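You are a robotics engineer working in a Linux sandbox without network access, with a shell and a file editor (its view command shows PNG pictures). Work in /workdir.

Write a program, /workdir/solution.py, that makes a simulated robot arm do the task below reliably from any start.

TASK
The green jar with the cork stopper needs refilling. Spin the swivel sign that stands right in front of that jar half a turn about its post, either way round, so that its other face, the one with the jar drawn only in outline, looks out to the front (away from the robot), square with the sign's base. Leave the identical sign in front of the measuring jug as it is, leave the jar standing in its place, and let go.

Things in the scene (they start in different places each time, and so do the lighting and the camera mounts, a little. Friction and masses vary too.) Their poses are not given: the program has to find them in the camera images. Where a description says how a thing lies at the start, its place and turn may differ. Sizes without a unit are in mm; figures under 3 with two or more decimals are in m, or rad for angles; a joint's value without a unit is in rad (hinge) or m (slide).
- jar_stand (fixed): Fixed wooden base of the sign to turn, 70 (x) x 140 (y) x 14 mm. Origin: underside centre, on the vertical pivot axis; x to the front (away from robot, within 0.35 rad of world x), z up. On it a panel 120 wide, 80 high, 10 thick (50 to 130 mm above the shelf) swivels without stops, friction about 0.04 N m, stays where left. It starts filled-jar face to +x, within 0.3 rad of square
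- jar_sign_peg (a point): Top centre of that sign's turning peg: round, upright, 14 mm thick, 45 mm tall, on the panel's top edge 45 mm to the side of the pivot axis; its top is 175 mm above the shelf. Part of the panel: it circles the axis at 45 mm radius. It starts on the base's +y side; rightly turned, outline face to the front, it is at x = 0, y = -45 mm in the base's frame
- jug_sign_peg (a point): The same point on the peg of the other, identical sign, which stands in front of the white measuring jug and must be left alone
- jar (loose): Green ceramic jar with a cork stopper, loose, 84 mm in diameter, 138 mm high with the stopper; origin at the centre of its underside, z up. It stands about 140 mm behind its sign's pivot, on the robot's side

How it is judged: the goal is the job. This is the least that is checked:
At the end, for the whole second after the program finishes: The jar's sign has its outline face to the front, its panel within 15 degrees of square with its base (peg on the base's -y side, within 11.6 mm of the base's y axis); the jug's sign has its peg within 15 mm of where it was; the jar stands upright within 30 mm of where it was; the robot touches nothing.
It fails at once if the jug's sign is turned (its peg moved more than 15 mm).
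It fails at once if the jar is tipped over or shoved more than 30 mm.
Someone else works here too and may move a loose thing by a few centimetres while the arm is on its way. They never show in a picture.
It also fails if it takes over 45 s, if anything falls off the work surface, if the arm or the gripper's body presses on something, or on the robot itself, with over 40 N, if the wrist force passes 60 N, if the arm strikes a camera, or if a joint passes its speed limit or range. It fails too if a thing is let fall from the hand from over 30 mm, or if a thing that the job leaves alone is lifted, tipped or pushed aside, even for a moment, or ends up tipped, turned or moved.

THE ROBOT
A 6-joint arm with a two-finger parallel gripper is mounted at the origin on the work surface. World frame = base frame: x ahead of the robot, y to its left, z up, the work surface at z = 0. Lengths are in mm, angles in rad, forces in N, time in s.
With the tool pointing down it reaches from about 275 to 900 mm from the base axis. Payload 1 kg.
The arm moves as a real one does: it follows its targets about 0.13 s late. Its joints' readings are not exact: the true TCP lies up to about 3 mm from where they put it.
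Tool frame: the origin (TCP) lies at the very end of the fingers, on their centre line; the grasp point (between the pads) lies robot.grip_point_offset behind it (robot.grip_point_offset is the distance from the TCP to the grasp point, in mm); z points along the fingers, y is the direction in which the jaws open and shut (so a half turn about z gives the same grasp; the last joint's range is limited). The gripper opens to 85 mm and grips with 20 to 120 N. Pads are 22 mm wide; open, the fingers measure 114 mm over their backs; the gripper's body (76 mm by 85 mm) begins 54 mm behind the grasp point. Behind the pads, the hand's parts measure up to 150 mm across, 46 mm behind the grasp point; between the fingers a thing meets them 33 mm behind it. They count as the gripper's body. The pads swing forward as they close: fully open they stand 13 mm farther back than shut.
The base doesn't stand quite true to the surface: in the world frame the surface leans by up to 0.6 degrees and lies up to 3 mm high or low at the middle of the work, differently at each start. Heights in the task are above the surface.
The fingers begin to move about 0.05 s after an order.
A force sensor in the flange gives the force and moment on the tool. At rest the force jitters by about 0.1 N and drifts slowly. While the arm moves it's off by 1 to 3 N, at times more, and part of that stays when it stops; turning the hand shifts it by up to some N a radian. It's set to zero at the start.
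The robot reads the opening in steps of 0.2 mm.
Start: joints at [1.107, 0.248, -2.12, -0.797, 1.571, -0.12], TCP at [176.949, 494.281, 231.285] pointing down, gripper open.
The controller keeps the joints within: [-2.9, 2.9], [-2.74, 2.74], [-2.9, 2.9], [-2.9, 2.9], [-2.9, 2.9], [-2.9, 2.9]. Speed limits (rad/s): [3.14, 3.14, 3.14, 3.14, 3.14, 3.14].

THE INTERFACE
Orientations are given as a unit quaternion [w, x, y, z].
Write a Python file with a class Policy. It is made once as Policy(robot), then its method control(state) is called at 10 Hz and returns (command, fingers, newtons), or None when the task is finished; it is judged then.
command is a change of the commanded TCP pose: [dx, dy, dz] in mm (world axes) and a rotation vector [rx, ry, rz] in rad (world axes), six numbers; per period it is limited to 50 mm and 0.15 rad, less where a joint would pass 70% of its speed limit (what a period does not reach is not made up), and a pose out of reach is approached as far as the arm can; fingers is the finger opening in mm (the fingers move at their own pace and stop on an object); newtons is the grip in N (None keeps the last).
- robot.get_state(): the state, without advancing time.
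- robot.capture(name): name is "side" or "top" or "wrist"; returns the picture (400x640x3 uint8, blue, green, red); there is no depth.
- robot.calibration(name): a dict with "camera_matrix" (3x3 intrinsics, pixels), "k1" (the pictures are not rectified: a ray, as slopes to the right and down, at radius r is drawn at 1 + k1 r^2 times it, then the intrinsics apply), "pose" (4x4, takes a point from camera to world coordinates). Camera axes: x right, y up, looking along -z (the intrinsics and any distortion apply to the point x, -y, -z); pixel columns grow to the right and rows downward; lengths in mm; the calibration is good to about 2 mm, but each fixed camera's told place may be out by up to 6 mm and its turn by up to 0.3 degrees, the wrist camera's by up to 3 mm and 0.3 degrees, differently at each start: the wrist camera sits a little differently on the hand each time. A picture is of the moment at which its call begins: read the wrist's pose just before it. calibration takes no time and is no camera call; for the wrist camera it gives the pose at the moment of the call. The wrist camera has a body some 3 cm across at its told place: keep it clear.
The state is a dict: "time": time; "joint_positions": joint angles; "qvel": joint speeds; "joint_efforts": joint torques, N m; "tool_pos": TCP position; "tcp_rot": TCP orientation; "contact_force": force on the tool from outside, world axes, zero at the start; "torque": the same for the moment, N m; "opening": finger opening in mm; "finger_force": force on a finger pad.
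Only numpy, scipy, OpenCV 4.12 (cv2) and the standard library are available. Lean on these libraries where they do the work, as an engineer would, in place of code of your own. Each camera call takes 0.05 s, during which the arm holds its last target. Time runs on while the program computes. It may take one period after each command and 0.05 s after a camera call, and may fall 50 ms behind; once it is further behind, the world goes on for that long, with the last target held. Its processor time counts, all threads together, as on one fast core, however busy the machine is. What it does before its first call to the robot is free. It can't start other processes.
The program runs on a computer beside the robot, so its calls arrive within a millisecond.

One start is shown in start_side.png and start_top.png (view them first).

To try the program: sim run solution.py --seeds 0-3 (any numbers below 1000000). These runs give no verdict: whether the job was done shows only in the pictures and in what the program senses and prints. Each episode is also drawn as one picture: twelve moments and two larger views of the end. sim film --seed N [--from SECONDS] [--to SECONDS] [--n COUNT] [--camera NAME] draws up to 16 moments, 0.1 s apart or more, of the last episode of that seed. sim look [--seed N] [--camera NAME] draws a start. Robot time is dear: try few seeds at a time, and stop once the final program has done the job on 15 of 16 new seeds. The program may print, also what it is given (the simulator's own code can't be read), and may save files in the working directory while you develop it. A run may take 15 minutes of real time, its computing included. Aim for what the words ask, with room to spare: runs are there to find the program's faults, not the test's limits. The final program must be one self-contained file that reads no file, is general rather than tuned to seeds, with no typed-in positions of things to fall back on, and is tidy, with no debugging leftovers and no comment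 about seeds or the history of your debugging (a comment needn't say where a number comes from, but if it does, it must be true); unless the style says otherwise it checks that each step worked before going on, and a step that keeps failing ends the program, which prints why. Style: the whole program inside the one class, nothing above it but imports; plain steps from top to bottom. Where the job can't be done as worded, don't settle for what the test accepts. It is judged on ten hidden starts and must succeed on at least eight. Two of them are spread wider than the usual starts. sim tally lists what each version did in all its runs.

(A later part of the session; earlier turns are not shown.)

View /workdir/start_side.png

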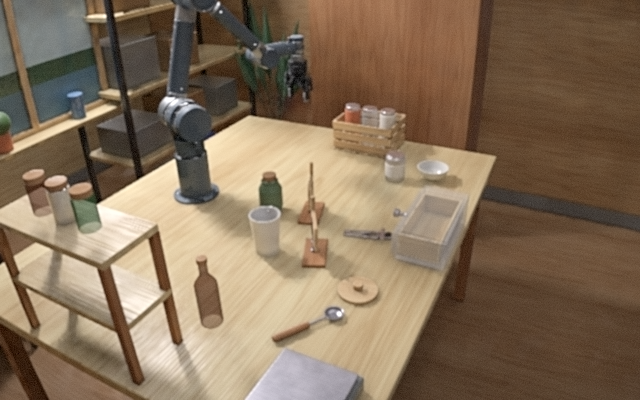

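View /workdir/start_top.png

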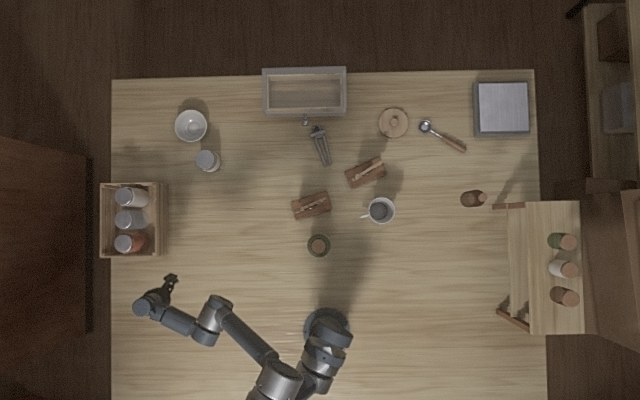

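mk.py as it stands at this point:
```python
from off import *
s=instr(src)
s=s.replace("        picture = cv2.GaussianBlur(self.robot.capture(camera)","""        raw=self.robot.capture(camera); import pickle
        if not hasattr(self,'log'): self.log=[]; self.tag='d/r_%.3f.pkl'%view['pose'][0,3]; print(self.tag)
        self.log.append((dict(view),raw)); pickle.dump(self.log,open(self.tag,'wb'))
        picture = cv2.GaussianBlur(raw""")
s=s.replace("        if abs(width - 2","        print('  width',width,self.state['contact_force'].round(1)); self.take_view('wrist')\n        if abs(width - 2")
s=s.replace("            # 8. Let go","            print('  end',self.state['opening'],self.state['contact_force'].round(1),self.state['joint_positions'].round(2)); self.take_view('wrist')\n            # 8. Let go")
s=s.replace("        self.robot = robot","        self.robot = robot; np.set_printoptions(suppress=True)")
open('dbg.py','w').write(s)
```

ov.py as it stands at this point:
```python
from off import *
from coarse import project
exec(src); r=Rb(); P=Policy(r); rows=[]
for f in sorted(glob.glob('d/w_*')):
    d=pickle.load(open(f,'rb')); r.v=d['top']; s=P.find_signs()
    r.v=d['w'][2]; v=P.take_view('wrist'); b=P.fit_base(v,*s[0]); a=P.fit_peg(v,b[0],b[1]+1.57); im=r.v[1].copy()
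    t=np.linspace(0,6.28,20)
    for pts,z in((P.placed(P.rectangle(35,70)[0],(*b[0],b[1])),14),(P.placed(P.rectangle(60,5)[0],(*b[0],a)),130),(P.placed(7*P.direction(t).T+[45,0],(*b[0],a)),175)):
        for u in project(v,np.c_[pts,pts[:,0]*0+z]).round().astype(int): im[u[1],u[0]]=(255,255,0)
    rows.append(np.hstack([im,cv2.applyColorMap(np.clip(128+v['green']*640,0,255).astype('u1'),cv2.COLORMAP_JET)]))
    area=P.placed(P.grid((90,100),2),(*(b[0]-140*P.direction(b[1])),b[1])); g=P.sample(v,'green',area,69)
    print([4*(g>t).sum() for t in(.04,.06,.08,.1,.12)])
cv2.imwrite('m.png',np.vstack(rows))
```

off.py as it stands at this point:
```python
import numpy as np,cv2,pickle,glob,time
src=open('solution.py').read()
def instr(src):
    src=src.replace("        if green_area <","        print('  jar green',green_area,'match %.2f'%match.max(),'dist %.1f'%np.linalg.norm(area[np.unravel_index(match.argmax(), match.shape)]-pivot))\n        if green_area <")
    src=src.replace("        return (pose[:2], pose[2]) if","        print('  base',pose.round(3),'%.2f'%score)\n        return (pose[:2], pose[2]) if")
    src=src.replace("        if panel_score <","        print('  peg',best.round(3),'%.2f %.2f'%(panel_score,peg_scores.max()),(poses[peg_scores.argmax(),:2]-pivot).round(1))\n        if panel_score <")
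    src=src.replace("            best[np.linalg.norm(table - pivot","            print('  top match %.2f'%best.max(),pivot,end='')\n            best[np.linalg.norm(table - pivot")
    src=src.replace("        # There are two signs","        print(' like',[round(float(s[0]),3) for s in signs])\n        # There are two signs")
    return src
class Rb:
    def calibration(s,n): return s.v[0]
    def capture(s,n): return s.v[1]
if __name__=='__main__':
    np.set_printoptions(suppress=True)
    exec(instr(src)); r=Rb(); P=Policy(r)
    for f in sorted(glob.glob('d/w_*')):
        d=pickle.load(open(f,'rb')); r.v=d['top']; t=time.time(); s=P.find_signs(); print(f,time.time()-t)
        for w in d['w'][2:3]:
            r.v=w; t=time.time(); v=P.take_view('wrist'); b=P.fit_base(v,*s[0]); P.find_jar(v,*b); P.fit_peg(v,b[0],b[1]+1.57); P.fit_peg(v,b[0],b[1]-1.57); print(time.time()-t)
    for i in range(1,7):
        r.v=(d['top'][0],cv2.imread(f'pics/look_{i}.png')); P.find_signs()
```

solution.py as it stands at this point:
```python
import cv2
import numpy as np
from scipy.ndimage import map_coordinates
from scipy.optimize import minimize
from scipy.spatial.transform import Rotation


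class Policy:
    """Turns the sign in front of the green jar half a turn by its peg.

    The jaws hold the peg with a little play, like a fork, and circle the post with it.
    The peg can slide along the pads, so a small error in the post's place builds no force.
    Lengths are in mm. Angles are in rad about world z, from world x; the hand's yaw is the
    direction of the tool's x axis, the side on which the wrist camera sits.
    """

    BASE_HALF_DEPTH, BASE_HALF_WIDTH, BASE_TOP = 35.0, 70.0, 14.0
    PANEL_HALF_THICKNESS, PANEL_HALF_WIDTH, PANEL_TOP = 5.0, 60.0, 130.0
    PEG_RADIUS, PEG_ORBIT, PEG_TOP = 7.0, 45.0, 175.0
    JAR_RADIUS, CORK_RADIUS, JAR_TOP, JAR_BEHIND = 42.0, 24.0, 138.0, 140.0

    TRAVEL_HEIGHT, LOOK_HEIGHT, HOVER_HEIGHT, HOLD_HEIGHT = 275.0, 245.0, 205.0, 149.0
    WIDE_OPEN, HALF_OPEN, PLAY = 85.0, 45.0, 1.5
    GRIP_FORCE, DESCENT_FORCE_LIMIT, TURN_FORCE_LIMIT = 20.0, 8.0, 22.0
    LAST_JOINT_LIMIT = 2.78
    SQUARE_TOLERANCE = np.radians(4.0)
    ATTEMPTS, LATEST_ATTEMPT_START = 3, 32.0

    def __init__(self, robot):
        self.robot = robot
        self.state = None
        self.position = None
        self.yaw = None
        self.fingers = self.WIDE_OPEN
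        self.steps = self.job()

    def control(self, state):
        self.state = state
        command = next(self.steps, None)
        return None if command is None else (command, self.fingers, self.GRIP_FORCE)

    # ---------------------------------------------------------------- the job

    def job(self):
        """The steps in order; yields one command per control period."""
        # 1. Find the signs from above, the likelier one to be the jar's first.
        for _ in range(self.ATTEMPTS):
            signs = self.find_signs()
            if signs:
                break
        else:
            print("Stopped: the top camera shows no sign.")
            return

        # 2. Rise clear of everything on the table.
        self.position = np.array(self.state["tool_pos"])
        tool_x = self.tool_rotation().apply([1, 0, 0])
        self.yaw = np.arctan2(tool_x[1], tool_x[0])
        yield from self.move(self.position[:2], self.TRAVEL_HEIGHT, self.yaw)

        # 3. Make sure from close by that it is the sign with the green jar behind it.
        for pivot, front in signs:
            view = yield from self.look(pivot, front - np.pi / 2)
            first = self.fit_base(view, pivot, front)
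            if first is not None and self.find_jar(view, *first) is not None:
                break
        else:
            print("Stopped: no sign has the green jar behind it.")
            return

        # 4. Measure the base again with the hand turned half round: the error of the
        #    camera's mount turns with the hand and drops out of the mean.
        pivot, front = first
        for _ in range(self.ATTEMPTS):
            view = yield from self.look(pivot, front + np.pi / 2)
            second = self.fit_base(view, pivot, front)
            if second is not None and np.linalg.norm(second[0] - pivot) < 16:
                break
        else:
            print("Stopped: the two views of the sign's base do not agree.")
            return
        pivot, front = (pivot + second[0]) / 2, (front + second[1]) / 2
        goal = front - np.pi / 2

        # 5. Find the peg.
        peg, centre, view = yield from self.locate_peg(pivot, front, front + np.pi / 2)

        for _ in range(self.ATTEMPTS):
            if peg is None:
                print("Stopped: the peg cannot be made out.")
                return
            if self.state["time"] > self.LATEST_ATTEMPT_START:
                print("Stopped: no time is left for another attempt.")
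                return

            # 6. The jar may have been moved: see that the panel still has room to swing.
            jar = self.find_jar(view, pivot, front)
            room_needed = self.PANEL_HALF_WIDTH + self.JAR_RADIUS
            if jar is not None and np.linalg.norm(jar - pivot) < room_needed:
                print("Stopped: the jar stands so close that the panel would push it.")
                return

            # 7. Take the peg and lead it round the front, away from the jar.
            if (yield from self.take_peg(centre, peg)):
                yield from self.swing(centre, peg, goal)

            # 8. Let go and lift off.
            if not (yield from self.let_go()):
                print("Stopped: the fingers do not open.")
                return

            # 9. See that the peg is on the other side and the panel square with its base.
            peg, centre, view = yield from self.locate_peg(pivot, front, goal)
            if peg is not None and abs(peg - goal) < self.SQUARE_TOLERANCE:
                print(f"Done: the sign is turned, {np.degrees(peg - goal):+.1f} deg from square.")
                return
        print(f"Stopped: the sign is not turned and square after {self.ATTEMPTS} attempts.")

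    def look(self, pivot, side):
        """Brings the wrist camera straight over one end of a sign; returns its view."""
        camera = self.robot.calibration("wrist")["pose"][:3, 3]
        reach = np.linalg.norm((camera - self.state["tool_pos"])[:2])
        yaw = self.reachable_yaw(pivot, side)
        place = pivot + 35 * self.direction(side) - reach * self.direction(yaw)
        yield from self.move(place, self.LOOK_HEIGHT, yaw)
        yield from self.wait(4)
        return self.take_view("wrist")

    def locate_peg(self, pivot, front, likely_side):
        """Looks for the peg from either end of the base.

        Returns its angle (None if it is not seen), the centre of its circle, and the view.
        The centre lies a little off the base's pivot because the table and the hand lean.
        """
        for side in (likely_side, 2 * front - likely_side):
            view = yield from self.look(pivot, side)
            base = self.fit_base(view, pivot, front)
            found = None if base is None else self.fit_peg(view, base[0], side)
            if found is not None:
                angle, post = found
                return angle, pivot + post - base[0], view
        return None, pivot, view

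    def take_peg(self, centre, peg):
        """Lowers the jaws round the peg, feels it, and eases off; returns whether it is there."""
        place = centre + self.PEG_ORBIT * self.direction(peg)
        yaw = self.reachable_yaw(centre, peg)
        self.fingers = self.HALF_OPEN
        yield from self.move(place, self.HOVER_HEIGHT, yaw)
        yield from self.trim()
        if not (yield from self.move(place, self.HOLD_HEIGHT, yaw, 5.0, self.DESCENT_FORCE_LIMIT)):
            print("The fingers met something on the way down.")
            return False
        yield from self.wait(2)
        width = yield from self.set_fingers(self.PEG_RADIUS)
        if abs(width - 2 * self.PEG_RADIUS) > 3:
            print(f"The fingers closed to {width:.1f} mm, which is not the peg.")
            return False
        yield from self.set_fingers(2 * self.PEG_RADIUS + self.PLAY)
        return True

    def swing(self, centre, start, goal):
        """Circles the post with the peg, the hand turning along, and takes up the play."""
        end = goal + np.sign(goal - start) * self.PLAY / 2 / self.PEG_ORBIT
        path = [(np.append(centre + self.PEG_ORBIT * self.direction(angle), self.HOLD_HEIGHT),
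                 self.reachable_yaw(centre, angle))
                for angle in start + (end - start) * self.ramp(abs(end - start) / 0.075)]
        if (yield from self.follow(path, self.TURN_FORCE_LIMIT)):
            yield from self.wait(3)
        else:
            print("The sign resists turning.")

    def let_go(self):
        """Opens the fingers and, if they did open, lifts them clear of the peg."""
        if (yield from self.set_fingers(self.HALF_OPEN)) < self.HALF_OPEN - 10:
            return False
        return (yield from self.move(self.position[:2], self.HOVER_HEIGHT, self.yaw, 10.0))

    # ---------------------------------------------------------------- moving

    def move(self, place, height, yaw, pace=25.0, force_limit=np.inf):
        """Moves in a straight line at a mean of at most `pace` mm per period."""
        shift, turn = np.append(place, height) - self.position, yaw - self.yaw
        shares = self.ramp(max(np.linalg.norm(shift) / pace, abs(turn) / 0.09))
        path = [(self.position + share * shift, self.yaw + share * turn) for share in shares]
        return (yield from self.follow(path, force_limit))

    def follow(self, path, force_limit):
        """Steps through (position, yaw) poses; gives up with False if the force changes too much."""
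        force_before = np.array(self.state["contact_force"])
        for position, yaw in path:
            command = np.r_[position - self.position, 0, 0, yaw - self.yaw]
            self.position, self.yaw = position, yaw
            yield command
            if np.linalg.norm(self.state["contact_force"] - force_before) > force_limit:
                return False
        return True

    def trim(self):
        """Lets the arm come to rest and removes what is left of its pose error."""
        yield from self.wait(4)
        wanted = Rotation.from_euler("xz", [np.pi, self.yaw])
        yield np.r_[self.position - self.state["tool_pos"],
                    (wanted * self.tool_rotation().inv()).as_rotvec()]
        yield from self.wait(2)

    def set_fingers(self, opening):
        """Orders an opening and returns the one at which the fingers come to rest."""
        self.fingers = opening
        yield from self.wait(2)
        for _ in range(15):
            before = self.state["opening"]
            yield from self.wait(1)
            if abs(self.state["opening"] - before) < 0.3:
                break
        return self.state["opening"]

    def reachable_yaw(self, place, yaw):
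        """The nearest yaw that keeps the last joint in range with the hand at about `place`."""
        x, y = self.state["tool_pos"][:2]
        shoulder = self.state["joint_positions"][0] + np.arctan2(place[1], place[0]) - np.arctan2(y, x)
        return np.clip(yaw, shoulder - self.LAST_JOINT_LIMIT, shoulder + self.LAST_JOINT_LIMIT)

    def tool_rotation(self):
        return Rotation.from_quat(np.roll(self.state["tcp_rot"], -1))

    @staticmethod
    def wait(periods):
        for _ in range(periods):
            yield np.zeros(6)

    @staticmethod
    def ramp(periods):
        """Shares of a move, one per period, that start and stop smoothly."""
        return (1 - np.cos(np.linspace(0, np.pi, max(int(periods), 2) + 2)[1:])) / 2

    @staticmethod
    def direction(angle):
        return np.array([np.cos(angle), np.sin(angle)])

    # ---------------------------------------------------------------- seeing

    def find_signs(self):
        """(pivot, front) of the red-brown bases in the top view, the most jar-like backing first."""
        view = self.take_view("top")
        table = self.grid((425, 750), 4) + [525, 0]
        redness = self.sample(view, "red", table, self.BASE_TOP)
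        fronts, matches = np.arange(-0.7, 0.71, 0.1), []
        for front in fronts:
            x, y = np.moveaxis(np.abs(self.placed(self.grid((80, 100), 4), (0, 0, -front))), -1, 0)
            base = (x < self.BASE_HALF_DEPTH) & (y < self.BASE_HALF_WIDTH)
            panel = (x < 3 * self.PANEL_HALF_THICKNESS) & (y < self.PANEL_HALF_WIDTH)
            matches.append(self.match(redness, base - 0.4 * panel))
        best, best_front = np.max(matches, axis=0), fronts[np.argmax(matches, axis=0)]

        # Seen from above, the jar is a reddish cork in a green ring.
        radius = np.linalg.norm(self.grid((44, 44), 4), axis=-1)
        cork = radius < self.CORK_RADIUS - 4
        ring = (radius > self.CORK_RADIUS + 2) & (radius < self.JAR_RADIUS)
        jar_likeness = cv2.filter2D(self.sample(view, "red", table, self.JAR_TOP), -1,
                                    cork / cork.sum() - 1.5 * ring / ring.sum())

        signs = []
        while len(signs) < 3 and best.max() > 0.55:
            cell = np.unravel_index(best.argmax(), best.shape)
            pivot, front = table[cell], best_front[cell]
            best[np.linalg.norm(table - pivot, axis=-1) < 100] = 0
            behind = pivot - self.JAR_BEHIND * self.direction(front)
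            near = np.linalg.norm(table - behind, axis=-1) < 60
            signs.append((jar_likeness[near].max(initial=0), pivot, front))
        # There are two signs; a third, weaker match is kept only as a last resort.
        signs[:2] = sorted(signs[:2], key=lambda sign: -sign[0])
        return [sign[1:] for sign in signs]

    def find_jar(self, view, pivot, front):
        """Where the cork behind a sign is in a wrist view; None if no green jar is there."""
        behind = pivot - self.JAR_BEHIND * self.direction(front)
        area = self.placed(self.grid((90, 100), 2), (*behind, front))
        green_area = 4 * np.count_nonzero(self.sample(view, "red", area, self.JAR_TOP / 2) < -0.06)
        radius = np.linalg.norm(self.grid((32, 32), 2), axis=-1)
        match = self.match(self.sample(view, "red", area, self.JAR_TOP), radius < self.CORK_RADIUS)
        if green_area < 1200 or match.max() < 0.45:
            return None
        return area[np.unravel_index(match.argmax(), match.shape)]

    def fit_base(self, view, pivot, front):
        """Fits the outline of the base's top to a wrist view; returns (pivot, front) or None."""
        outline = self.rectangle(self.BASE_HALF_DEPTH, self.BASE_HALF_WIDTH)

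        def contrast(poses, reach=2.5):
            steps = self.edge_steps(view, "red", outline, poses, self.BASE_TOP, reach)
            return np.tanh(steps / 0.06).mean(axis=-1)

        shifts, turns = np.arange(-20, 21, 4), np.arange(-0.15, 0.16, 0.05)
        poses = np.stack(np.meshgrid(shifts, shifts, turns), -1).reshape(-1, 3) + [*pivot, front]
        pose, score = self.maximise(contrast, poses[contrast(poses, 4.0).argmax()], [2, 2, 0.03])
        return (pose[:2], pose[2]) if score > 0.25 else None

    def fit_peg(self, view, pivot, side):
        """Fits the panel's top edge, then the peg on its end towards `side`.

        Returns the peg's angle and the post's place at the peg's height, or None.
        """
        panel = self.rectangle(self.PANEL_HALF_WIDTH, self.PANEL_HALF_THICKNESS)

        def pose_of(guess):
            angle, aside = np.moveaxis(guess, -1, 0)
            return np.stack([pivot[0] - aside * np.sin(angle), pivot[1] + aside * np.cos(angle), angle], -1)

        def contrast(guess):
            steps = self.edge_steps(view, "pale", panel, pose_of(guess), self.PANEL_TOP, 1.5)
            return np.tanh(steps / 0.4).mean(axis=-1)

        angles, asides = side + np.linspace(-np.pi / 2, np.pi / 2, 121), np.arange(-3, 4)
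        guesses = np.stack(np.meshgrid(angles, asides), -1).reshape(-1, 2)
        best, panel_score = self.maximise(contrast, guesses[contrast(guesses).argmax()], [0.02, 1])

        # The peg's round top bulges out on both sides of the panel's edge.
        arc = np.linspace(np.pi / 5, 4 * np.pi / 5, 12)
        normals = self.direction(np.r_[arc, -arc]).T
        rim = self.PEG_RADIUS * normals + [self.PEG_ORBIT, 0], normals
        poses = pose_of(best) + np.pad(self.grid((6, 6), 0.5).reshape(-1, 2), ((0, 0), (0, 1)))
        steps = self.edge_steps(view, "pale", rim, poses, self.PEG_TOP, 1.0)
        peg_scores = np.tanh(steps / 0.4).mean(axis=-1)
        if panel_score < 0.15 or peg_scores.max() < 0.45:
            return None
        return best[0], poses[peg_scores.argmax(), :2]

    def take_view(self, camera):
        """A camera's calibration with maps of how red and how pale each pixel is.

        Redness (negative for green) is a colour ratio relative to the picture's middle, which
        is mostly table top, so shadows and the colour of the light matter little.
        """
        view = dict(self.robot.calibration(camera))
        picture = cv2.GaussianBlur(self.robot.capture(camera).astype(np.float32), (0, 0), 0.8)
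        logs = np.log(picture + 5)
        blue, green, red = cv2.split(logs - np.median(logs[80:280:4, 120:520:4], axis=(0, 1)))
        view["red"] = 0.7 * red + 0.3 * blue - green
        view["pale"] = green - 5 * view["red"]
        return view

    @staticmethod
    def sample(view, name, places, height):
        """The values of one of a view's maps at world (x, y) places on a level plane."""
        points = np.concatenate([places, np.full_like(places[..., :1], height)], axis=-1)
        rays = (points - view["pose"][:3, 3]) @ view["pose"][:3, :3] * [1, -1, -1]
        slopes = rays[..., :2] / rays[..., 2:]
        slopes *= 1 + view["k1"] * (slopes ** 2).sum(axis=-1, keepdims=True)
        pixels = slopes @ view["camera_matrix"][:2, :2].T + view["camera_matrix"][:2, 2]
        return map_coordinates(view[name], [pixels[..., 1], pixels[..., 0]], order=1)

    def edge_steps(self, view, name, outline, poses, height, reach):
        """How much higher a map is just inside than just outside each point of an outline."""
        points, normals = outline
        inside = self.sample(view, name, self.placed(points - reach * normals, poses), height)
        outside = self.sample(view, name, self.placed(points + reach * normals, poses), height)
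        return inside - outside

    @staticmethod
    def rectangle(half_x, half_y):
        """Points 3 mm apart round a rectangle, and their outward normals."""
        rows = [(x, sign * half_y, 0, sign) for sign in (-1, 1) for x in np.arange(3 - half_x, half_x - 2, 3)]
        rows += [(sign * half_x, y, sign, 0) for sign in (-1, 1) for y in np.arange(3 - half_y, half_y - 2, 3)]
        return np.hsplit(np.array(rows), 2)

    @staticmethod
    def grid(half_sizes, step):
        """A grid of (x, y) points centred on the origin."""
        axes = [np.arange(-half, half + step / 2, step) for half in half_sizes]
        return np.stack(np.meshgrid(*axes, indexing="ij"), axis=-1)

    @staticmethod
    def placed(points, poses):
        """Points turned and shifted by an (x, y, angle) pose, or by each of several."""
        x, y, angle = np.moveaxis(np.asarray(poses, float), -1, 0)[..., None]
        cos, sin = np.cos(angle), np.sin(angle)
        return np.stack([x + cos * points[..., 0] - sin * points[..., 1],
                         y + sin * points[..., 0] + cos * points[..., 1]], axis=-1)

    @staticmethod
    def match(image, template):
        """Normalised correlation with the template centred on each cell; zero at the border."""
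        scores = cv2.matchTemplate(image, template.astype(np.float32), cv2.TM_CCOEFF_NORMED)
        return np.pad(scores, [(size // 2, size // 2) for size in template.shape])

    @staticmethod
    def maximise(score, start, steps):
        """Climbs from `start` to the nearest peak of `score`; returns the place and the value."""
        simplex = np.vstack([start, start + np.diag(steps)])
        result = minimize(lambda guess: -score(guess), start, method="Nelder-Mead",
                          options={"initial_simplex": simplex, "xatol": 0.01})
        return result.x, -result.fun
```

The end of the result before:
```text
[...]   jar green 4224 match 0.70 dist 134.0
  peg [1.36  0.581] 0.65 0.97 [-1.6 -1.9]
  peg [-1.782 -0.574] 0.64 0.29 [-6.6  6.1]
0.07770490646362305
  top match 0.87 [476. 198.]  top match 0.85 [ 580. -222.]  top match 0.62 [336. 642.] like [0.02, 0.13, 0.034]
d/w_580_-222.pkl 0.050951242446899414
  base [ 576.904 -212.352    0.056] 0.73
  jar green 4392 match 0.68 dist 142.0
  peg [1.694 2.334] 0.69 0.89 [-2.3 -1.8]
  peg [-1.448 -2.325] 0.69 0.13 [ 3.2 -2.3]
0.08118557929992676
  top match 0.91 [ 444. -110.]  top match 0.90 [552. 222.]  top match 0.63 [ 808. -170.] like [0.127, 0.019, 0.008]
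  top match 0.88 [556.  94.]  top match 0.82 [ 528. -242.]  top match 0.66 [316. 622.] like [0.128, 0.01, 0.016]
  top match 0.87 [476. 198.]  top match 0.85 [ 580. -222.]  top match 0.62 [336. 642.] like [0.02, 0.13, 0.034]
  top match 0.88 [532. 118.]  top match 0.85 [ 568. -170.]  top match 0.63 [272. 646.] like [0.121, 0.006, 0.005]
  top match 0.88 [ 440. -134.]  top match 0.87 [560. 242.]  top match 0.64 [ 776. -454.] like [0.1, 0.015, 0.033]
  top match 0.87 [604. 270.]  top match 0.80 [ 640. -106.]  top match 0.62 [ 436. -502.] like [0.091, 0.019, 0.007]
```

```bash
cd /workdir; python3 - <<'E'
s=open('solution.py').read()
s=s.replace("len(signs) < 3 and best.max() > 0.55","len(signs) < 2 and best.max() > 0.6")
s=s.replace('''        # There are two signs; a third, weaker match is kept only as a last resort.
        signs[:2] = sorted(signs[:2], key=lambda sign: -sign[0])
''','''        signs.sort(key=lambda sign: -sign[0])
''')
open('solution.py','w').write(s)
s=open('off.py').read().replace("# There are two signs","signs.sort(")
open('off.py','w').write(s)
E
python3 mk.py; sim run dbg.py --seeds 0-2
```

```text
seed 0: ran (20.25 s)
  peaks (forces smoothed over 0.04 s; joint_speed as a share of its limit): {'wrist_N': 2.02, 'joint_speed': 0.46}
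  printed:
    d/r_398.615.pkl
      top match 0.90 [548. 258.]  top match 0.86 [ 584. -170.] like [0.118, 0.013]
      base [543.659 258.748  -0.334] 0.80
      jar green 4488 match 0.68 dist 132.2
      base [542.212 254.425  -0.335] 0.83
      base [542.233 254.293  -0.335] 0.83
      peg [ 1.247 -0.205] 0.57 0.72 [ 0.2 -2.1]
      jar green 3496 match 0.70 dist 132.2
      width 13.157 [0.7 0.  0.6]
      end 15.610000000000001 [ -1.5 -13.6  -1.3] [ 0.27  0.51 -2.07 -1.01  1.57  2.19]
      base [543.7   258.782  -0.334] 0.82
      peg [-1.922 -0.546] 0.60 0.85 [-1.  -0.8]
    Done: the sign is turned, -1.0 deg from square.
seed 1: ran (19.55 s)
  peaks (forces smoothed over 0.04 s; joint_speed as a share of its limit): {'wrist_N': 2.78, 'joint_speed': 0.46}
  printed:
    d/r_413.246.pkl
      top match 0.91 [ 468. -106.]  top match 0.90 [576. 218.] like [0.127, 0.019]
      base [ 471.25  -112.139    0.319] 0.84
      jar green 3444 match 0.78 dist 146.1
      base [ 469.023 -117.357    0.317] 0.85
      base [ 468.948 -117.306    0.316] 0.84
      peg [ 1.84  -1.418] 0.49 0.80 [ 2.4 -0.1]
      jar green 3688 match 0.74 dist 148.1
      width 13.157 [1.4 3.  2.7]
      end 15.610000000000001 [-6.3  5.4 -0.7] [-0.44  0.42 -2.25 -1.1   1.57  0.83]
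      base [ 471.363 -112.349    0.316] 0.83
      peg [-1.28   1.738] 0.58 0.89 [3.2 1. ]
    Done: the sign is turned, -1.6 deg from square.
seed 2: ran (20.45 s)
  peaks (forces smoothed over 0.04 s; joint_speed as a share of its limit): {'wrist_N': 2.16, 'joint_speed': 0.46}
  printed:
    d/r_392.138.pkl
      top match 0.88 [572. 126.]  top match 0.82 [ 540. -202.] like [0.126, 0.01]
      base [566.098 131.025  -0.282] 0.81
      jar green 4168 match 0.71 dist 134.0
      base [567.204 125.973  -0.282] 0.83
      base [567.217 125.802  -0.281] 0.83
      peg [1.366 0.883] 0.66 0.89 [-1.9 -1.8]
      jar green 3804 match 0.74 dist 134.0
      width 13.157 [ 1.2 -0.1  0.9]
      end 15.610000000000001 [-2.1  0.7 -1.4] [ 0.04  0.49 -2.11 -1.03  1.57  1.91]
      base [566.019 131.14   -0.282] 0.82
      peg [-1.894 -0.023] 0.62 0.80 [-0.5 -1. ]
    Done: the sign is turned, -2.4 deg from square.
seed 0 drawn, picture: /workdir/pics/film_7_0.png
seed 1 drawn, picture: /workdir/pics/film_7_1.png
seed 2 drawn, picture: /workdir/pics/film_7_2.png
3 run
```

View /workdir/pics/film_7_0.png

```bash
cd /workdir; python3 -c "
import cv2,numpy as np,pickle,glob
D=[pickle.load(open(f,'rb')) for f in sorted(glob.glob('d/r_*'))]
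cv2.imwrite('m.png',cv2.resize(np.vstack([np.hstack([i for c,i in d[-3:]]) for d in D]),None,fx=.75,fy=.75))"
```

View /workdir/m.png

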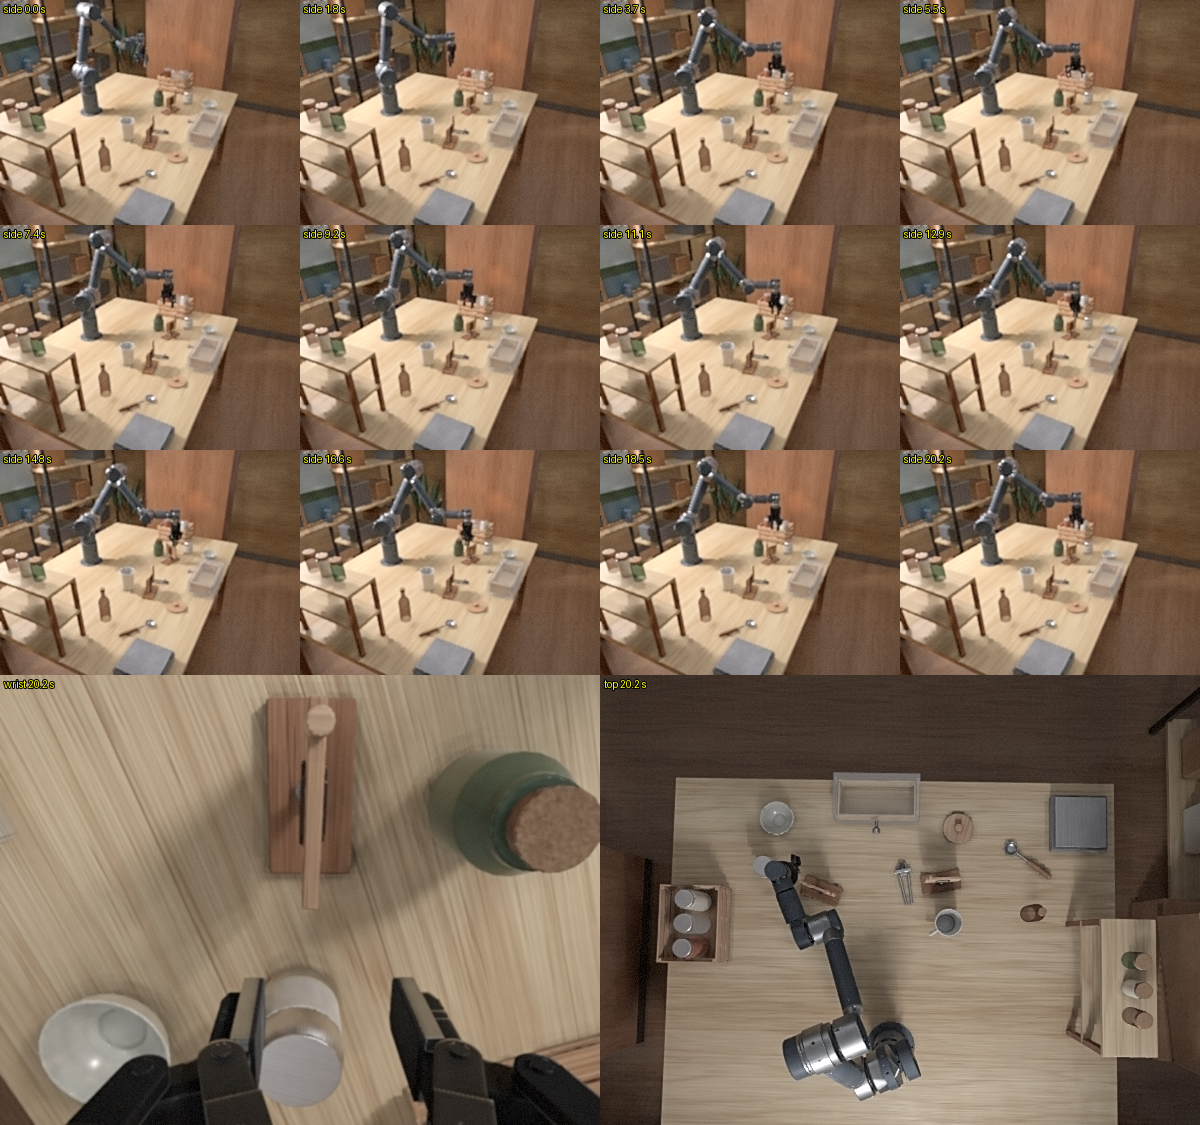

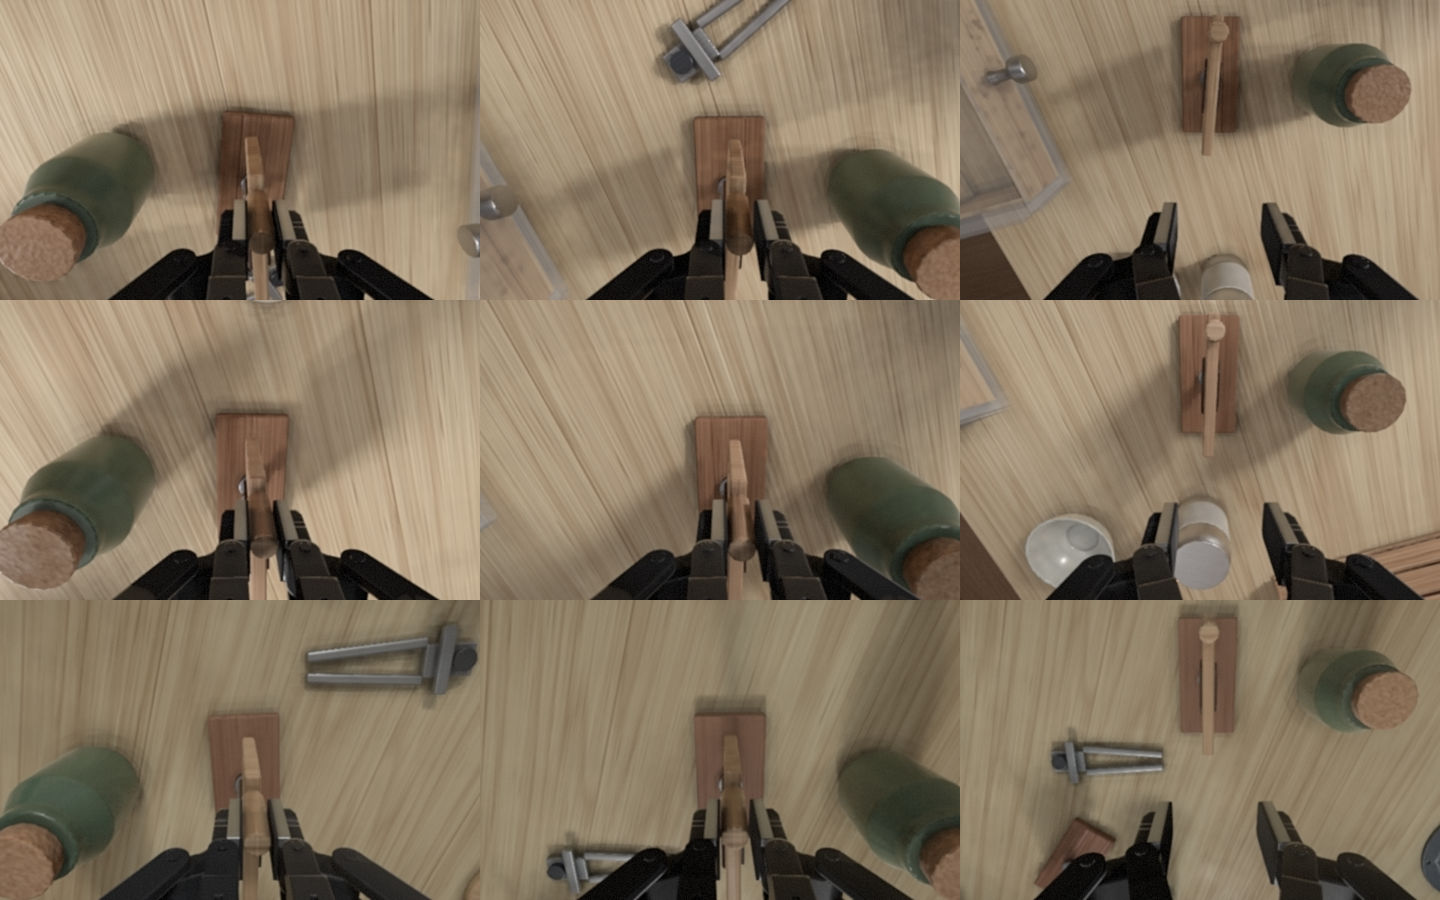

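```bash
cd /workdir; cat > ed.py <<'E'
s=open('solution.py').read()
def rep(a,b):
    global s
    assert s.count(a)==1,a
    s=s.replace(a,b)
rep("= 20.0, 8.0, 22.0\n","= 20.0, 8.0, 12.0\n    FORCE_DRIFT_PER_RAD = 6.0\n")
rep("3, 32.0","3, 29.0")
rep('''        force_before = np.array(self.state["contact_force"])''','''        force_before, yaw_before = np.array(self.state["contact_force"]), self.yaw''')
rep('''            if np.linalg.norm(self.state["contact_force"] - force_before) > force_limit:''','''            drift = self.FORCE_DRIFT_PER_RAD * abs(yaw - yaw_before)
            if np.linalg.norm(self.state["contact_force"] - force_before) > force_limit + drift:''')
rep("pivot + 35 * self","pivot + self.PEG_ORBIT * self")
rep("order=1)",'order=1, mode="nearest")')
rep("self.find_jar(view, *first) is not None","self.jar_is_behind(view, *first)")
rep("jar = self.find_jar(","jar = self.find_cork(")
i=s.index("    def find_jar"); j=s.index("    def fit_base")
s=s[:i]+'''    def jar_is_behind(self, view, pivot, front):
        """Whether a wrist view shows a good part of a green jar behind a sign."""
        redness = self.sample(view, "red", self.area_behind(pivot, front), self.JAR_TOP / 2)
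        green_area = 2 * 2 * np.count_nonzero(redness < -0.06)
        return green_area > 1500

    def find_cork(self, view, pivot, front):
        """Where a wrist view shows the cork behind a sign, or None."""
        area = self.area_behind(pivot, front)
        disc = np.linalg.norm(self.grid((32, 32), 2), axis=-1) < self.CORK_RADIUS
        match = self.match(self.sample(view, "red", area, self.JAR_TOP), disc)
        return area[np.unravel_index(match.argmax(), match.shape)] if match.max() > 0.55 else None

    def area_behind(self, pivot, front):
        """World places, 2 mm apart, round the spot where a sign's jar would stand."""
        return self.placed(self.grid((90, 100), 2) - [self.JAR_BEHIND, 0], (*pivot, front))

'''+s[j:]
i=s.index("    def swing"); j=s.index("    def let_go")
s=s[:i]+'''    def swing(self, centre, start, end):
        """Circles the post with the peg, the hand turning along; returns whether it got round."""
        path = [(np.append(centre + self.PEG_ORBIT * self.direction(angle), self.HOLD_HEIGHT),
                 self.reachable_yaw(centre, angle))
                for angle in start + (end - start) * self.ramp(abs(end - start) / 0.075)]
        if not (yield from self.follow(path, self.TURN_FORCE_LIMIT)):
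            print("The sign resists turning.")
            return False
        yield from self.wait(3)
        return True

'''+s[j:]
rep("        goal = front - np.pi / 2","        goal = aim = front - np.pi / 2")
rep('''            if (yield from self.take_peg(centre, peg)):
                yield from self.swing(centre, peg, goal)
''','''            holding = yield from self.take_peg(centre, peg)
            swung = holding and (yield from self.swing(centre, peg, aim))
''')
rep('''deg from square.")
                return
''','''deg from square.")
                return

            # 10. After a near miss, allow for it in the next attempt.
            if swung and peg is not None and abs(peg - goal) < 3 * self.SQUARE_TOLERANCE:
                aim -= peg - goal
''')
open('solution.py','w').write(s)
s=open('off.py').read()
i=s.index('    src=src.replace("        if green_area'); j=s.index('\n',i)
s=s[:i]+'''    src=src.replace("        return green_area","        print('  green',green_area)\\n        return green_area")
    src=src.replace("        return area[np","        print('  cork %.2f'%match.max(),'dist %.1f'%np.linalg.norm(area[np.unravel_index(match.argmax(), match.shape)]-pivot))\\n        return area[np")'''+s[j:]
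open('off.py','w').write(s)
E
python3 ed.py; python3 mk.py
# fault injection A: wrong sign first + 7 deg aim bias; B: first swing stops a quarter of the way
sed -e 's/key=lambda sign: -sign\[0\]/key=lambda sign: sign[0]/' -e 's/self.swing(centre, peg, aim))/self.swing(centre, peg, aim+0.12))/' dbg.py > fa.py
sed -e 's/self.swing(centre, peg, aim))/self.swing(centre, peg, aim if _ else peg-0.7))/' dbg.py > fb.py
sim run fa.py --seeds 1; sim run fb.py --seeds 6
```

```text
seed 1: ran (27.55 s)
  peaks (forces smoothed over 0.04 s; joint_speed as a share of its limit): {'wrist_N': 2.83, 'joint_speed': 0.46}
  printed:
    d/r_413.246.pkl
      top match 0.91 [ 468. -106.]  top match 0.90 [576. 218.] like [0.127, 0.019]
      base [580.233 212.291  -0.282] 0.82
      green 0
      base [ 471.4   -112.327    0.317] 0.83
      green 3448
      base [ 468.965 -117.348    0.317] 0.84
      base [ 468.906 -117.27     0.317] 0.84
      peg [ 1.844 -1.435] 0.48 0.80 [2.4 0.4]
      cork 0.73 dist 148.1
      width 13.157 [0.7 3.5 2.5]
      end 15.610000000000001 [-6.5  5.2 -1. ] [-0.43  0.43 -2.24 -1.1   1.57  0.71]
      base [ 471.301 -112.019    0.315] 0.84
      peg [-1.13   1.571] 0.60 0.90 [2.9 0.2]
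      cork 0.77 dist 144.2
      width 13.157 [-6.6  5.3  1.3]
      end 15.610000000000001 [-5.9  5.  -0.2] [-0.44  0.43 -2.25 -1.1   1.57  0.82]
      base [ 471.369 -112.238    0.315] 0.84
      peg [-1.262  1.743] 0.57 0.89 [3.7 0.5]
    Done: the sign is turned, -0.5 deg from square.
seed 1 drawn, picture: /workdir/pics/film_8_1.png
1 run
seed 6: ran (22.8 s)
  peaks (forces smoothed over 0.04 s; joint_speed as a share of its limit): {'wrist_N': 2.15, 'joint_speed': 0.46}
  printed:
    d/r_406.710.pkl
      top match 0.88 [640. 262.]  top match 0.81 [ 680. -106.] like [0.088, 0.019]
      base [634.476 267.795  -0.083] 0.70
      green 4484
      base [635.852 265.853  -0.087] 0.69
      base [635.772 265.915  -0.087] 0.68
      peg [ 1.301 -0.277] 0.47 0.63 [ 0.8 -2.1]
      cork 0.54 dist 142.7
      width 13.157 [ 0.8 -0.2  1.5]
      end 15.610000000000001 [ 1.2 -0.8 -1.2] [ 0.32  0.78 -1.5  -0.7   1.57 -0.28]
      base [634.563 268.242  -0.078] 0.61
      peg [-2.469  1.334] 0.54 0.24 [ 6.8 -0.5]
      base [635.879 266.139  -0.077] 0.60
      peg [ 0.66  -2.161] 0.53 0.30 [-4.7  0.8]
    Stopped: the peg cannot be made out.
seed 6 drawn, picture: /workdir/pics/film_9_6.png
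1 run
```

```bash
cd /workdir; cat > ov.py <<'E'
from off import *
exec(src); r=Rb(); P=Policy(r); rows=[]
d=pickle.load(open('d/r_406.710.pkl','rb'))
for k in (3,6,7):
    r.v=d[k]; v=P.take_view('wrist')
    rows.append(np.hstack([r.v[1],cv2.applyColorMap(np.clip(128+v['red']*900,0,255).astype('u1'),cv2.COLORMAP_JET),cv2.cvtColor(np.clip(170+v['pale']*130,0,255).astype('u1'),cv2.COLOR_GRAY2BGR)])[:280])
cv2.imwrite('m.png',np.vstack(rows))
E
python3 ov.py
```

View /workdir/m.png

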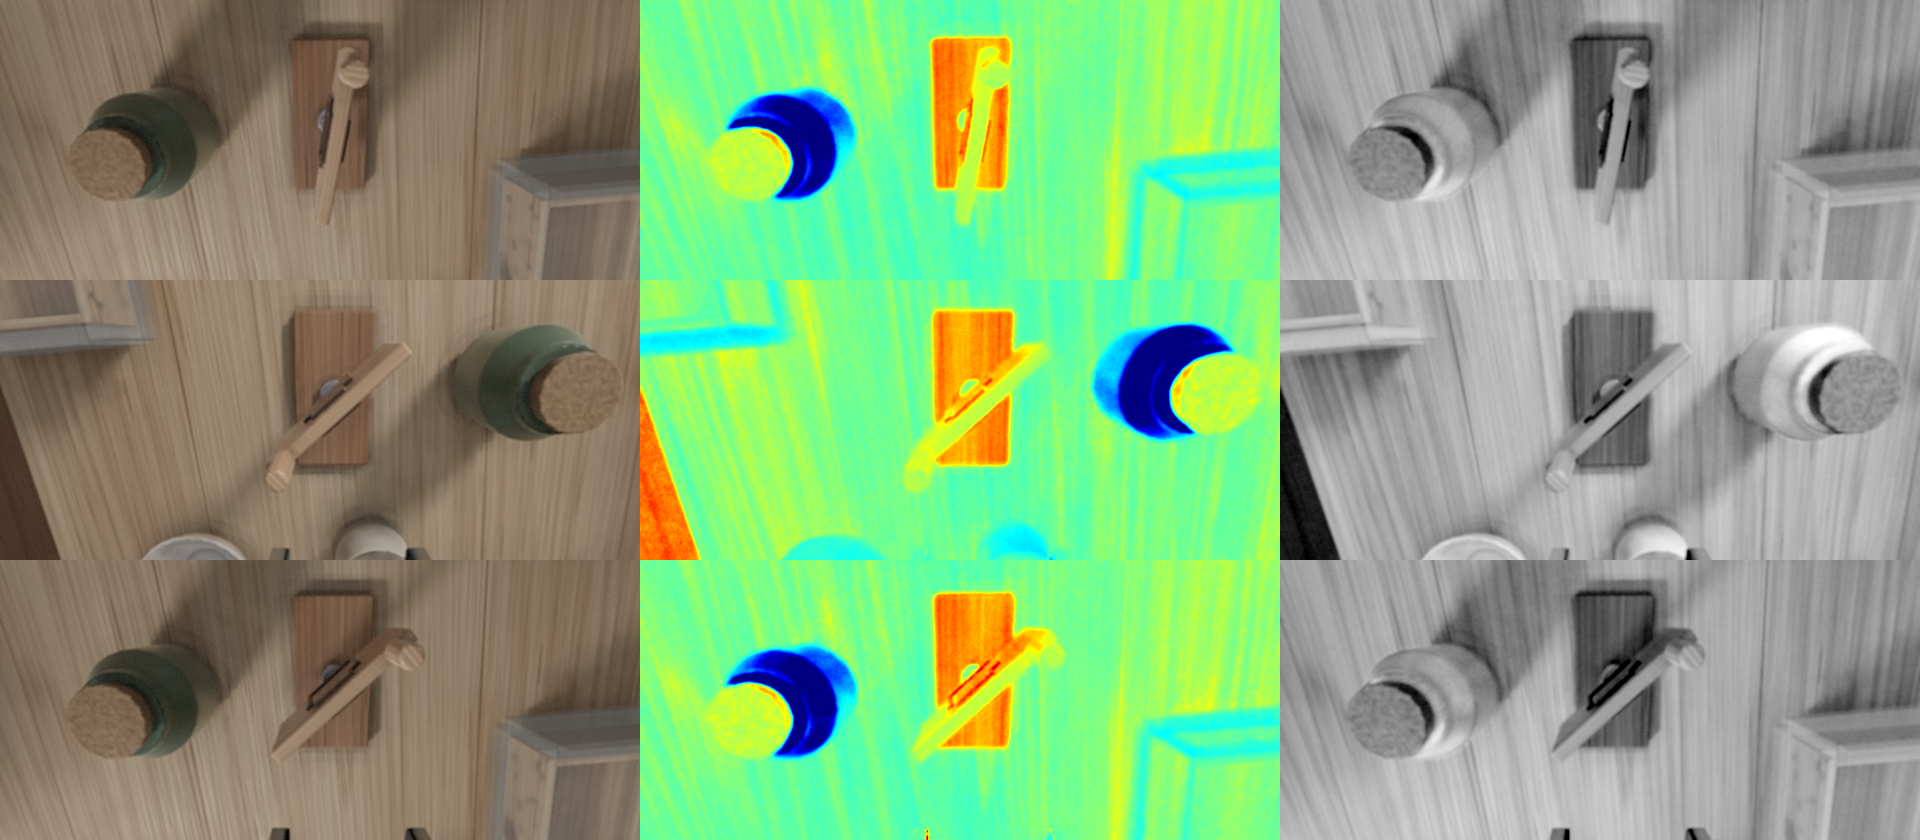

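```bash
cd /workdir; cat > ed.py <<'E'
s=open('solution.py').read()
def rep(a,b):
    global s
    assert s.count(a)==1,a
    s=s.replace(a,b)
def span(a,b,new):
    global s
    i=s.index(a); j=s.index(b,i); s=s[:i]+new+s[j:]
span("        # 5. Find the peg.","    def look",'''        # 5. Measure the panel, whose peg starts on the base's +y side.
        peg, centre, view = yield from self.locate_peg(pivot, front, front + np.pi / 2)

        for _ in range(self.ATTEMPTS):
            if peg is None:
                print("Stopped: the panel cannot be made out.")
                return
            if self.state["time"] > self.LATEST_ATTEMPT_START:
                print("Stopped: no time is left for another attempt.")
                return

            # 6. The jar may have been moved: see that the panel still has room to swing.
            jar = self.find_cork(view, pivot, front)
            room_needed = self.PANEL_HALF_WIDTH + self.JAR_RADIUS
            if jar is not None and np.linalg.norm(jar - pivot) < room_needed:
                print("Stopped: the jar stands so close that the panel would push it.")
                return

            # 7. Lower the jaws round the peg and feel that it is there.
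            lowered = yield from self.lower_onto_peg(centre, peg)
            holding = lowered and (yield from self.feel_peg())

            # 8. Lead it round the front, away from the jar, and feel that it came along.
            #    If the jaws were empty, the peg is on the panel's other end.
            arrived = False
            if holding:
                arrived = (yield from self.swing(centre, peg, aim)) and (yield from self.feel_peg())
                peg = np.arctan2(self.position[1] - centre[1], self.position[0] - centre[0])
            elif lowered:
                peg -= np.copysign(np.pi, peg - front)

            # 9. Let go and lift off.
            if not (yield from self.let_go()):
                print("Stopped: the fingers do not open.")
                return

            # 10. See that the panel is square with its base; allow for a near miss next time.
            peg, centre, view = yield from self.locate_peg(pivot, front, peg)
            if arrived and peg is not None:
                miss = peg - goal
                if abs(miss) < self.SQUARE_TOLERANCE:
                    print(f"Done: the sign is turned, {np.degrees(miss):+.1f} deg from square.")
                    return
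                if abs(miss) < 3 * self.SQUARE_TOLERANCE:
                    aim -= miss
        print(f"Stopped: the sign is not seen turned and square after {self.ATTEMPTS} attempts.")

''')
span("    def locate_peg","    def swing",'''    def locate_peg(self, pivot, front, expected):
        """Measures the end of the panel nearest the expected angle, looking along the panel.

        Returns its angle (None if it is not seen), the centre of the peg's circle, and the view.
        The centre lies a little off the base's pivot because the table and the hand lean.
        """
        for _ in range(self.ATTEMPTS):
            view = yield from self.look(pivot, expected)
            base = self.fit_base(view, pivot, front)
            panel = None if base is None else self.fit_panel(view, base[0], expected)
            if panel is None:
                continue
            if abs(panel[2] - expected) < 0.1:
                return panel[2], pivot + self.fit_peg(view, panel) - base[0], view
            expected = panel[2]
        return None, pivot, view

    def lower_onto_peg(self, centre, peg):
        """Lowers the half-open jaws either side of the peg; returns whether they got down."""
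        place = centre + self.PEG_ORBIT * self.direction(peg)
        yaw = self.reachable_yaw(centre, peg)
        self.fingers = self.HALF_OPEN
        yield from self.move(place, self.HOVER_HEIGHT, yaw)
        yield from self.trim()
        if not (yield from self.move(place, self.HOLD_HEIGHT, yaw, 5.0, self.DESCENT_FORCE_LIMIT)):
            print("The fingers met something on the way down.")
            return False
        yield from self.wait(2)
        return True

    def feel_peg(self):
        """Closes the jaws; returns whether they stop at the peg's thickness."""
        width = yield from self.set_fingers(self.PEG_RADIUS)
        if abs(width - 2 * self.PEG_RADIUS) > 3:
            print(f"The fingers closed to {width:.1f} mm, which is not the peg.")
            return False
        return True

''')
rep('''got round."""
''','''got round."""
        yield from self.set_fingers(2 * self.PEG_RADIUS + self.PLAY)
''')
span("    def fit_peg","        panel = self.rectangle",'''    def fit_panel(self, view, pivot, side):
        """Fits the panel's top edge; returns its pose (x, y, angle nearest `side`) or None."""
''')
span("        best, panel_score","    def take_view",'''        best, score = self.maximise(contrast, guesses[contrast(guesses).argmax()], [0.02, 1])
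        return pose_of(best) if score > 0.15 else None

    def fit_peg(self, view, panel):
        """The panel's centre, refined by the rim of the peg's top if that shows clearly."""
        arc = np.linspace(np.pi / 5, 4 * np.pi / 5, 12)
        normals = self.direction(np.r_[arc, -arc]).T
        rim = self.PEG_RADIUS * normals + [self.PEG_ORBIT, 0], normals
        poses = panel + np.pad(self.grid((5, 5), 0.5).reshape(-1, 2), ((0, 0), (0, 1)))
        steps = self.edge_steps(view, "pale", rim, poses, self.PEG_TOP, 1.0)
        scores = np.tanh(steps / 0.4).mean(axis=-1)
        return poses[scores.argmax(), :2] if scores.max() > 0.55 else panel[:2]

''')
rep("match.max() > 0.55","match.max() > 0.47")
rep("3, 29.0","3, 30.0")
rep('"""Brings the wrist camera straight over one end of a sign; returns its view."""','"""Brings the wrist camera over the peg\'s circle at the angle `side`; returns its view."""')
open('solution.py','w').write(s)
s=open('off.py').read()
span('    src=src.replace("        if panel_score','\n','''    src=src.replace("        return pose_of(best) if","        print('  panel',best.round(3),'%.2f'%score)\\n        return pose_of(best) if")
    src=src.replace("        return poses[scores","        print('  peg %.2f'%scores.max(),(poses[scores.argmax()]-panel)[:2])\\n        return poses[scores")''')
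rep("'dist %.1f'","'near %.2f'%match[np.linalg.norm(area-pivot,axis=-1)<102].max(),'dist %.1f'")
open('off.py','w').write(s)
E
python3 ed.py; sed -i 's/# 8. Let go/# 9. Let go/g' mk.py; python3 mk.py
sed -e 's/self.swing(centre, peg, aim))/self.swing(centre, peg, aim if _ else peg-1.1))/' dbg.py > fb.py
sim run fb.py --seeds 6; sim run dbg.py --seeds 3-5
```

```text
seed 6: ran (26.55 s)
  peaks (forces smoothed over 0.04 s; joint_speed as a share of its limit): {'wrist_N': 4.73, 'joint_speed': 0.45}
  printed:
    d/r_406.710.pkl
      top match 0.88 [640. 262.]  top match 0.81 [ 680. -106.] like [0.088, 0.019]
      base [634.476 267.795  -0.083] 0.70
      green 4484
      base [635.852 265.853  -0.087] 0.69
      base [635.772 265.915  -0.087] 0.68
      panel [ 1.301 -0.277] 0.47
      base [635.368 265.91   -0.083] 0.71
      panel [ 1.308 -0.433] 0.60
      peg 0.74 [ 1. -2.]
      cork 0.53 near 0.29 dist 142.7
      width 13.157 [-0.2 -0.5  1.7]
      width 13.157 [ 2.9 -1.   0.1]
      end 13.157 [ 2.9 -1.   0.1] [ 0.3   0.78 -1.5  -0.7   1.57  0.09]
      base [634.216 266.035  -0.079] 0.68
      panel [ 0.211 -2.394] 0.51
      peg 0.47 [-0.5  0.5]
      cork 0.37 near 0.31 dist 165.5
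      width 13.157 [ 1.7 -1.9  1.5]
      width 13.157 [ -0.7 -10.5  -0.2]
      end 13.157 [ -0.7 -10.5  -0.2] [ 0.24  0.66 -1.74 -0.83  1.57  1.9 ]
      base [634.556 267.928  -0.083] 0.70
      panel [-1.662  0.267] 0.69
      peg 0.79 [ 0.5 -1. ]
    Done: the sign is turned, -0.4 deg from square.
seed 6 drawn, picture: /workdir/pics/film_10_6.png
1 run
seed 3: ran (20.2 s)
  peaks (forces smoothed over 0.04 s; joint_speed as a share of its limit): {'wrist_N': 2.34, 'joint_speed': 0.46}
  printed:
    d/r_405.338.pkl
      top match 0.87 [476. 198.]  top match 0.85 [ 580. -222.] like [0.02, 0.13]
      base [ 577.101 -211.693    0.058] 0.72
      green 4440
      base [ 576.791 -212.147    0.058] 0.72
      base [ 576.804 -212.401    0.056] 0.72
      panel [1.694 2.157] 0.69
      peg 0.90 [-0.5 -1.5]
      cork 0.69 near 0.27 dist 144.1
      width 13.157 [-1.2  0.3 -0.1]
      width 13.157 [-1.3 -1.8 -1.6]
      end 13.157 [-1.3 -1.8 -1.6] [-0.52  0.6  -1.87 -0.9   1.57  0.99]
      base [ 576.992 -211.599    0.058] 0.72
      panel [-1.54  -2.232] 0.75
      peg 0.88 [-1. -1.]
    Done: the sign is turned, -1.6 deg from square.
seed 4: ran (21.45 s)
  peaks (forces smoothed over 0.04 s; joint_speed as a share of its limit): {'wrist_N': 2.33, 'joint_speed': 0.45}
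  printed:
    d/r_425.549.pkl
      top match 0.88 [576. 114.]  top match 0.85 [ 604. -170.] like [0.12, 0.006]
      base [576.09  113.913  -0.289] 0.80
      green 3280
      base [575.534 113.381  -0.289] 0.79
      base [575.563 113.674  -0.289] 0.80
      panel [ 1.494 -0.695] 0.61
      base [575.643 113.422  -0.287] 0.80
      panel [ 1.503 -0.082] 0.63
      peg 0.74 [-0.5 -0.5]
      cork 0.75 near 0.24 dist 136.7
      width 13.157 [1.6 0.3 2. ]
      width 13.157 [ 7.1  3.5 -0.3]
      end 13.157 [ 7.1  3.5 -0.3] [ 0.01  0.5  -2.08 -1.01  1.57  1.87]
      base [576.067 113.916  -0.289] 0.80
      panel [-1.915  0.146] 0.66
      peg 0.77 [0.5 0.5]
    Done: the sign is turned, -3.2 deg from square.
seed 5: ran (20.3 s)
  peaks (forces smoothed over 0.04 s; joint_speed as a share of its limit): {'wrist_N': 2.5, 'joint_speed': 0.46}
  printed:
    d/r_401.839.pkl
      top match 0.88 [ 452. -134.]  top match 0.86 [584. 242.] like [0.098, 0.015]
      base [ 449.822 -131.125   -0.155] 0.66
      green 3872
      base [ 452.759 -127.69    -0.157] 0.67
      base [ 452.737 -127.549   -0.159] 0.67
      panel [1.408 0.71 ] 0.78
      peg 0.80 [-0.5 -2.5]
      cork 0.61 near 0.28 dist 128.1
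      width 13.157 [-0.1 -0.   1.1]
      width 13.157 [ 3.1 -4.9 -0.1]
      end 13.157 [ 3.1 -4.9 -0.1] [-0.51  0.37 -2.35 -1.16  1.57  1.22]
      base [ 449.774 -130.959   -0.158] 0.65
      panel [-1.772 -0.223] 0.72
      peg 0.92 [ 0. -1.]
    Done: the sign is turned, -2.6 deg from square.
seed 3 drawn, picture: /workdir/pics/film_13_3.png
seed 4 drawn, picture: /workdir/pics/film_13_4.png
seed 5 drawn, picture: /workdir/pics/film_13_5.png
3 run
```

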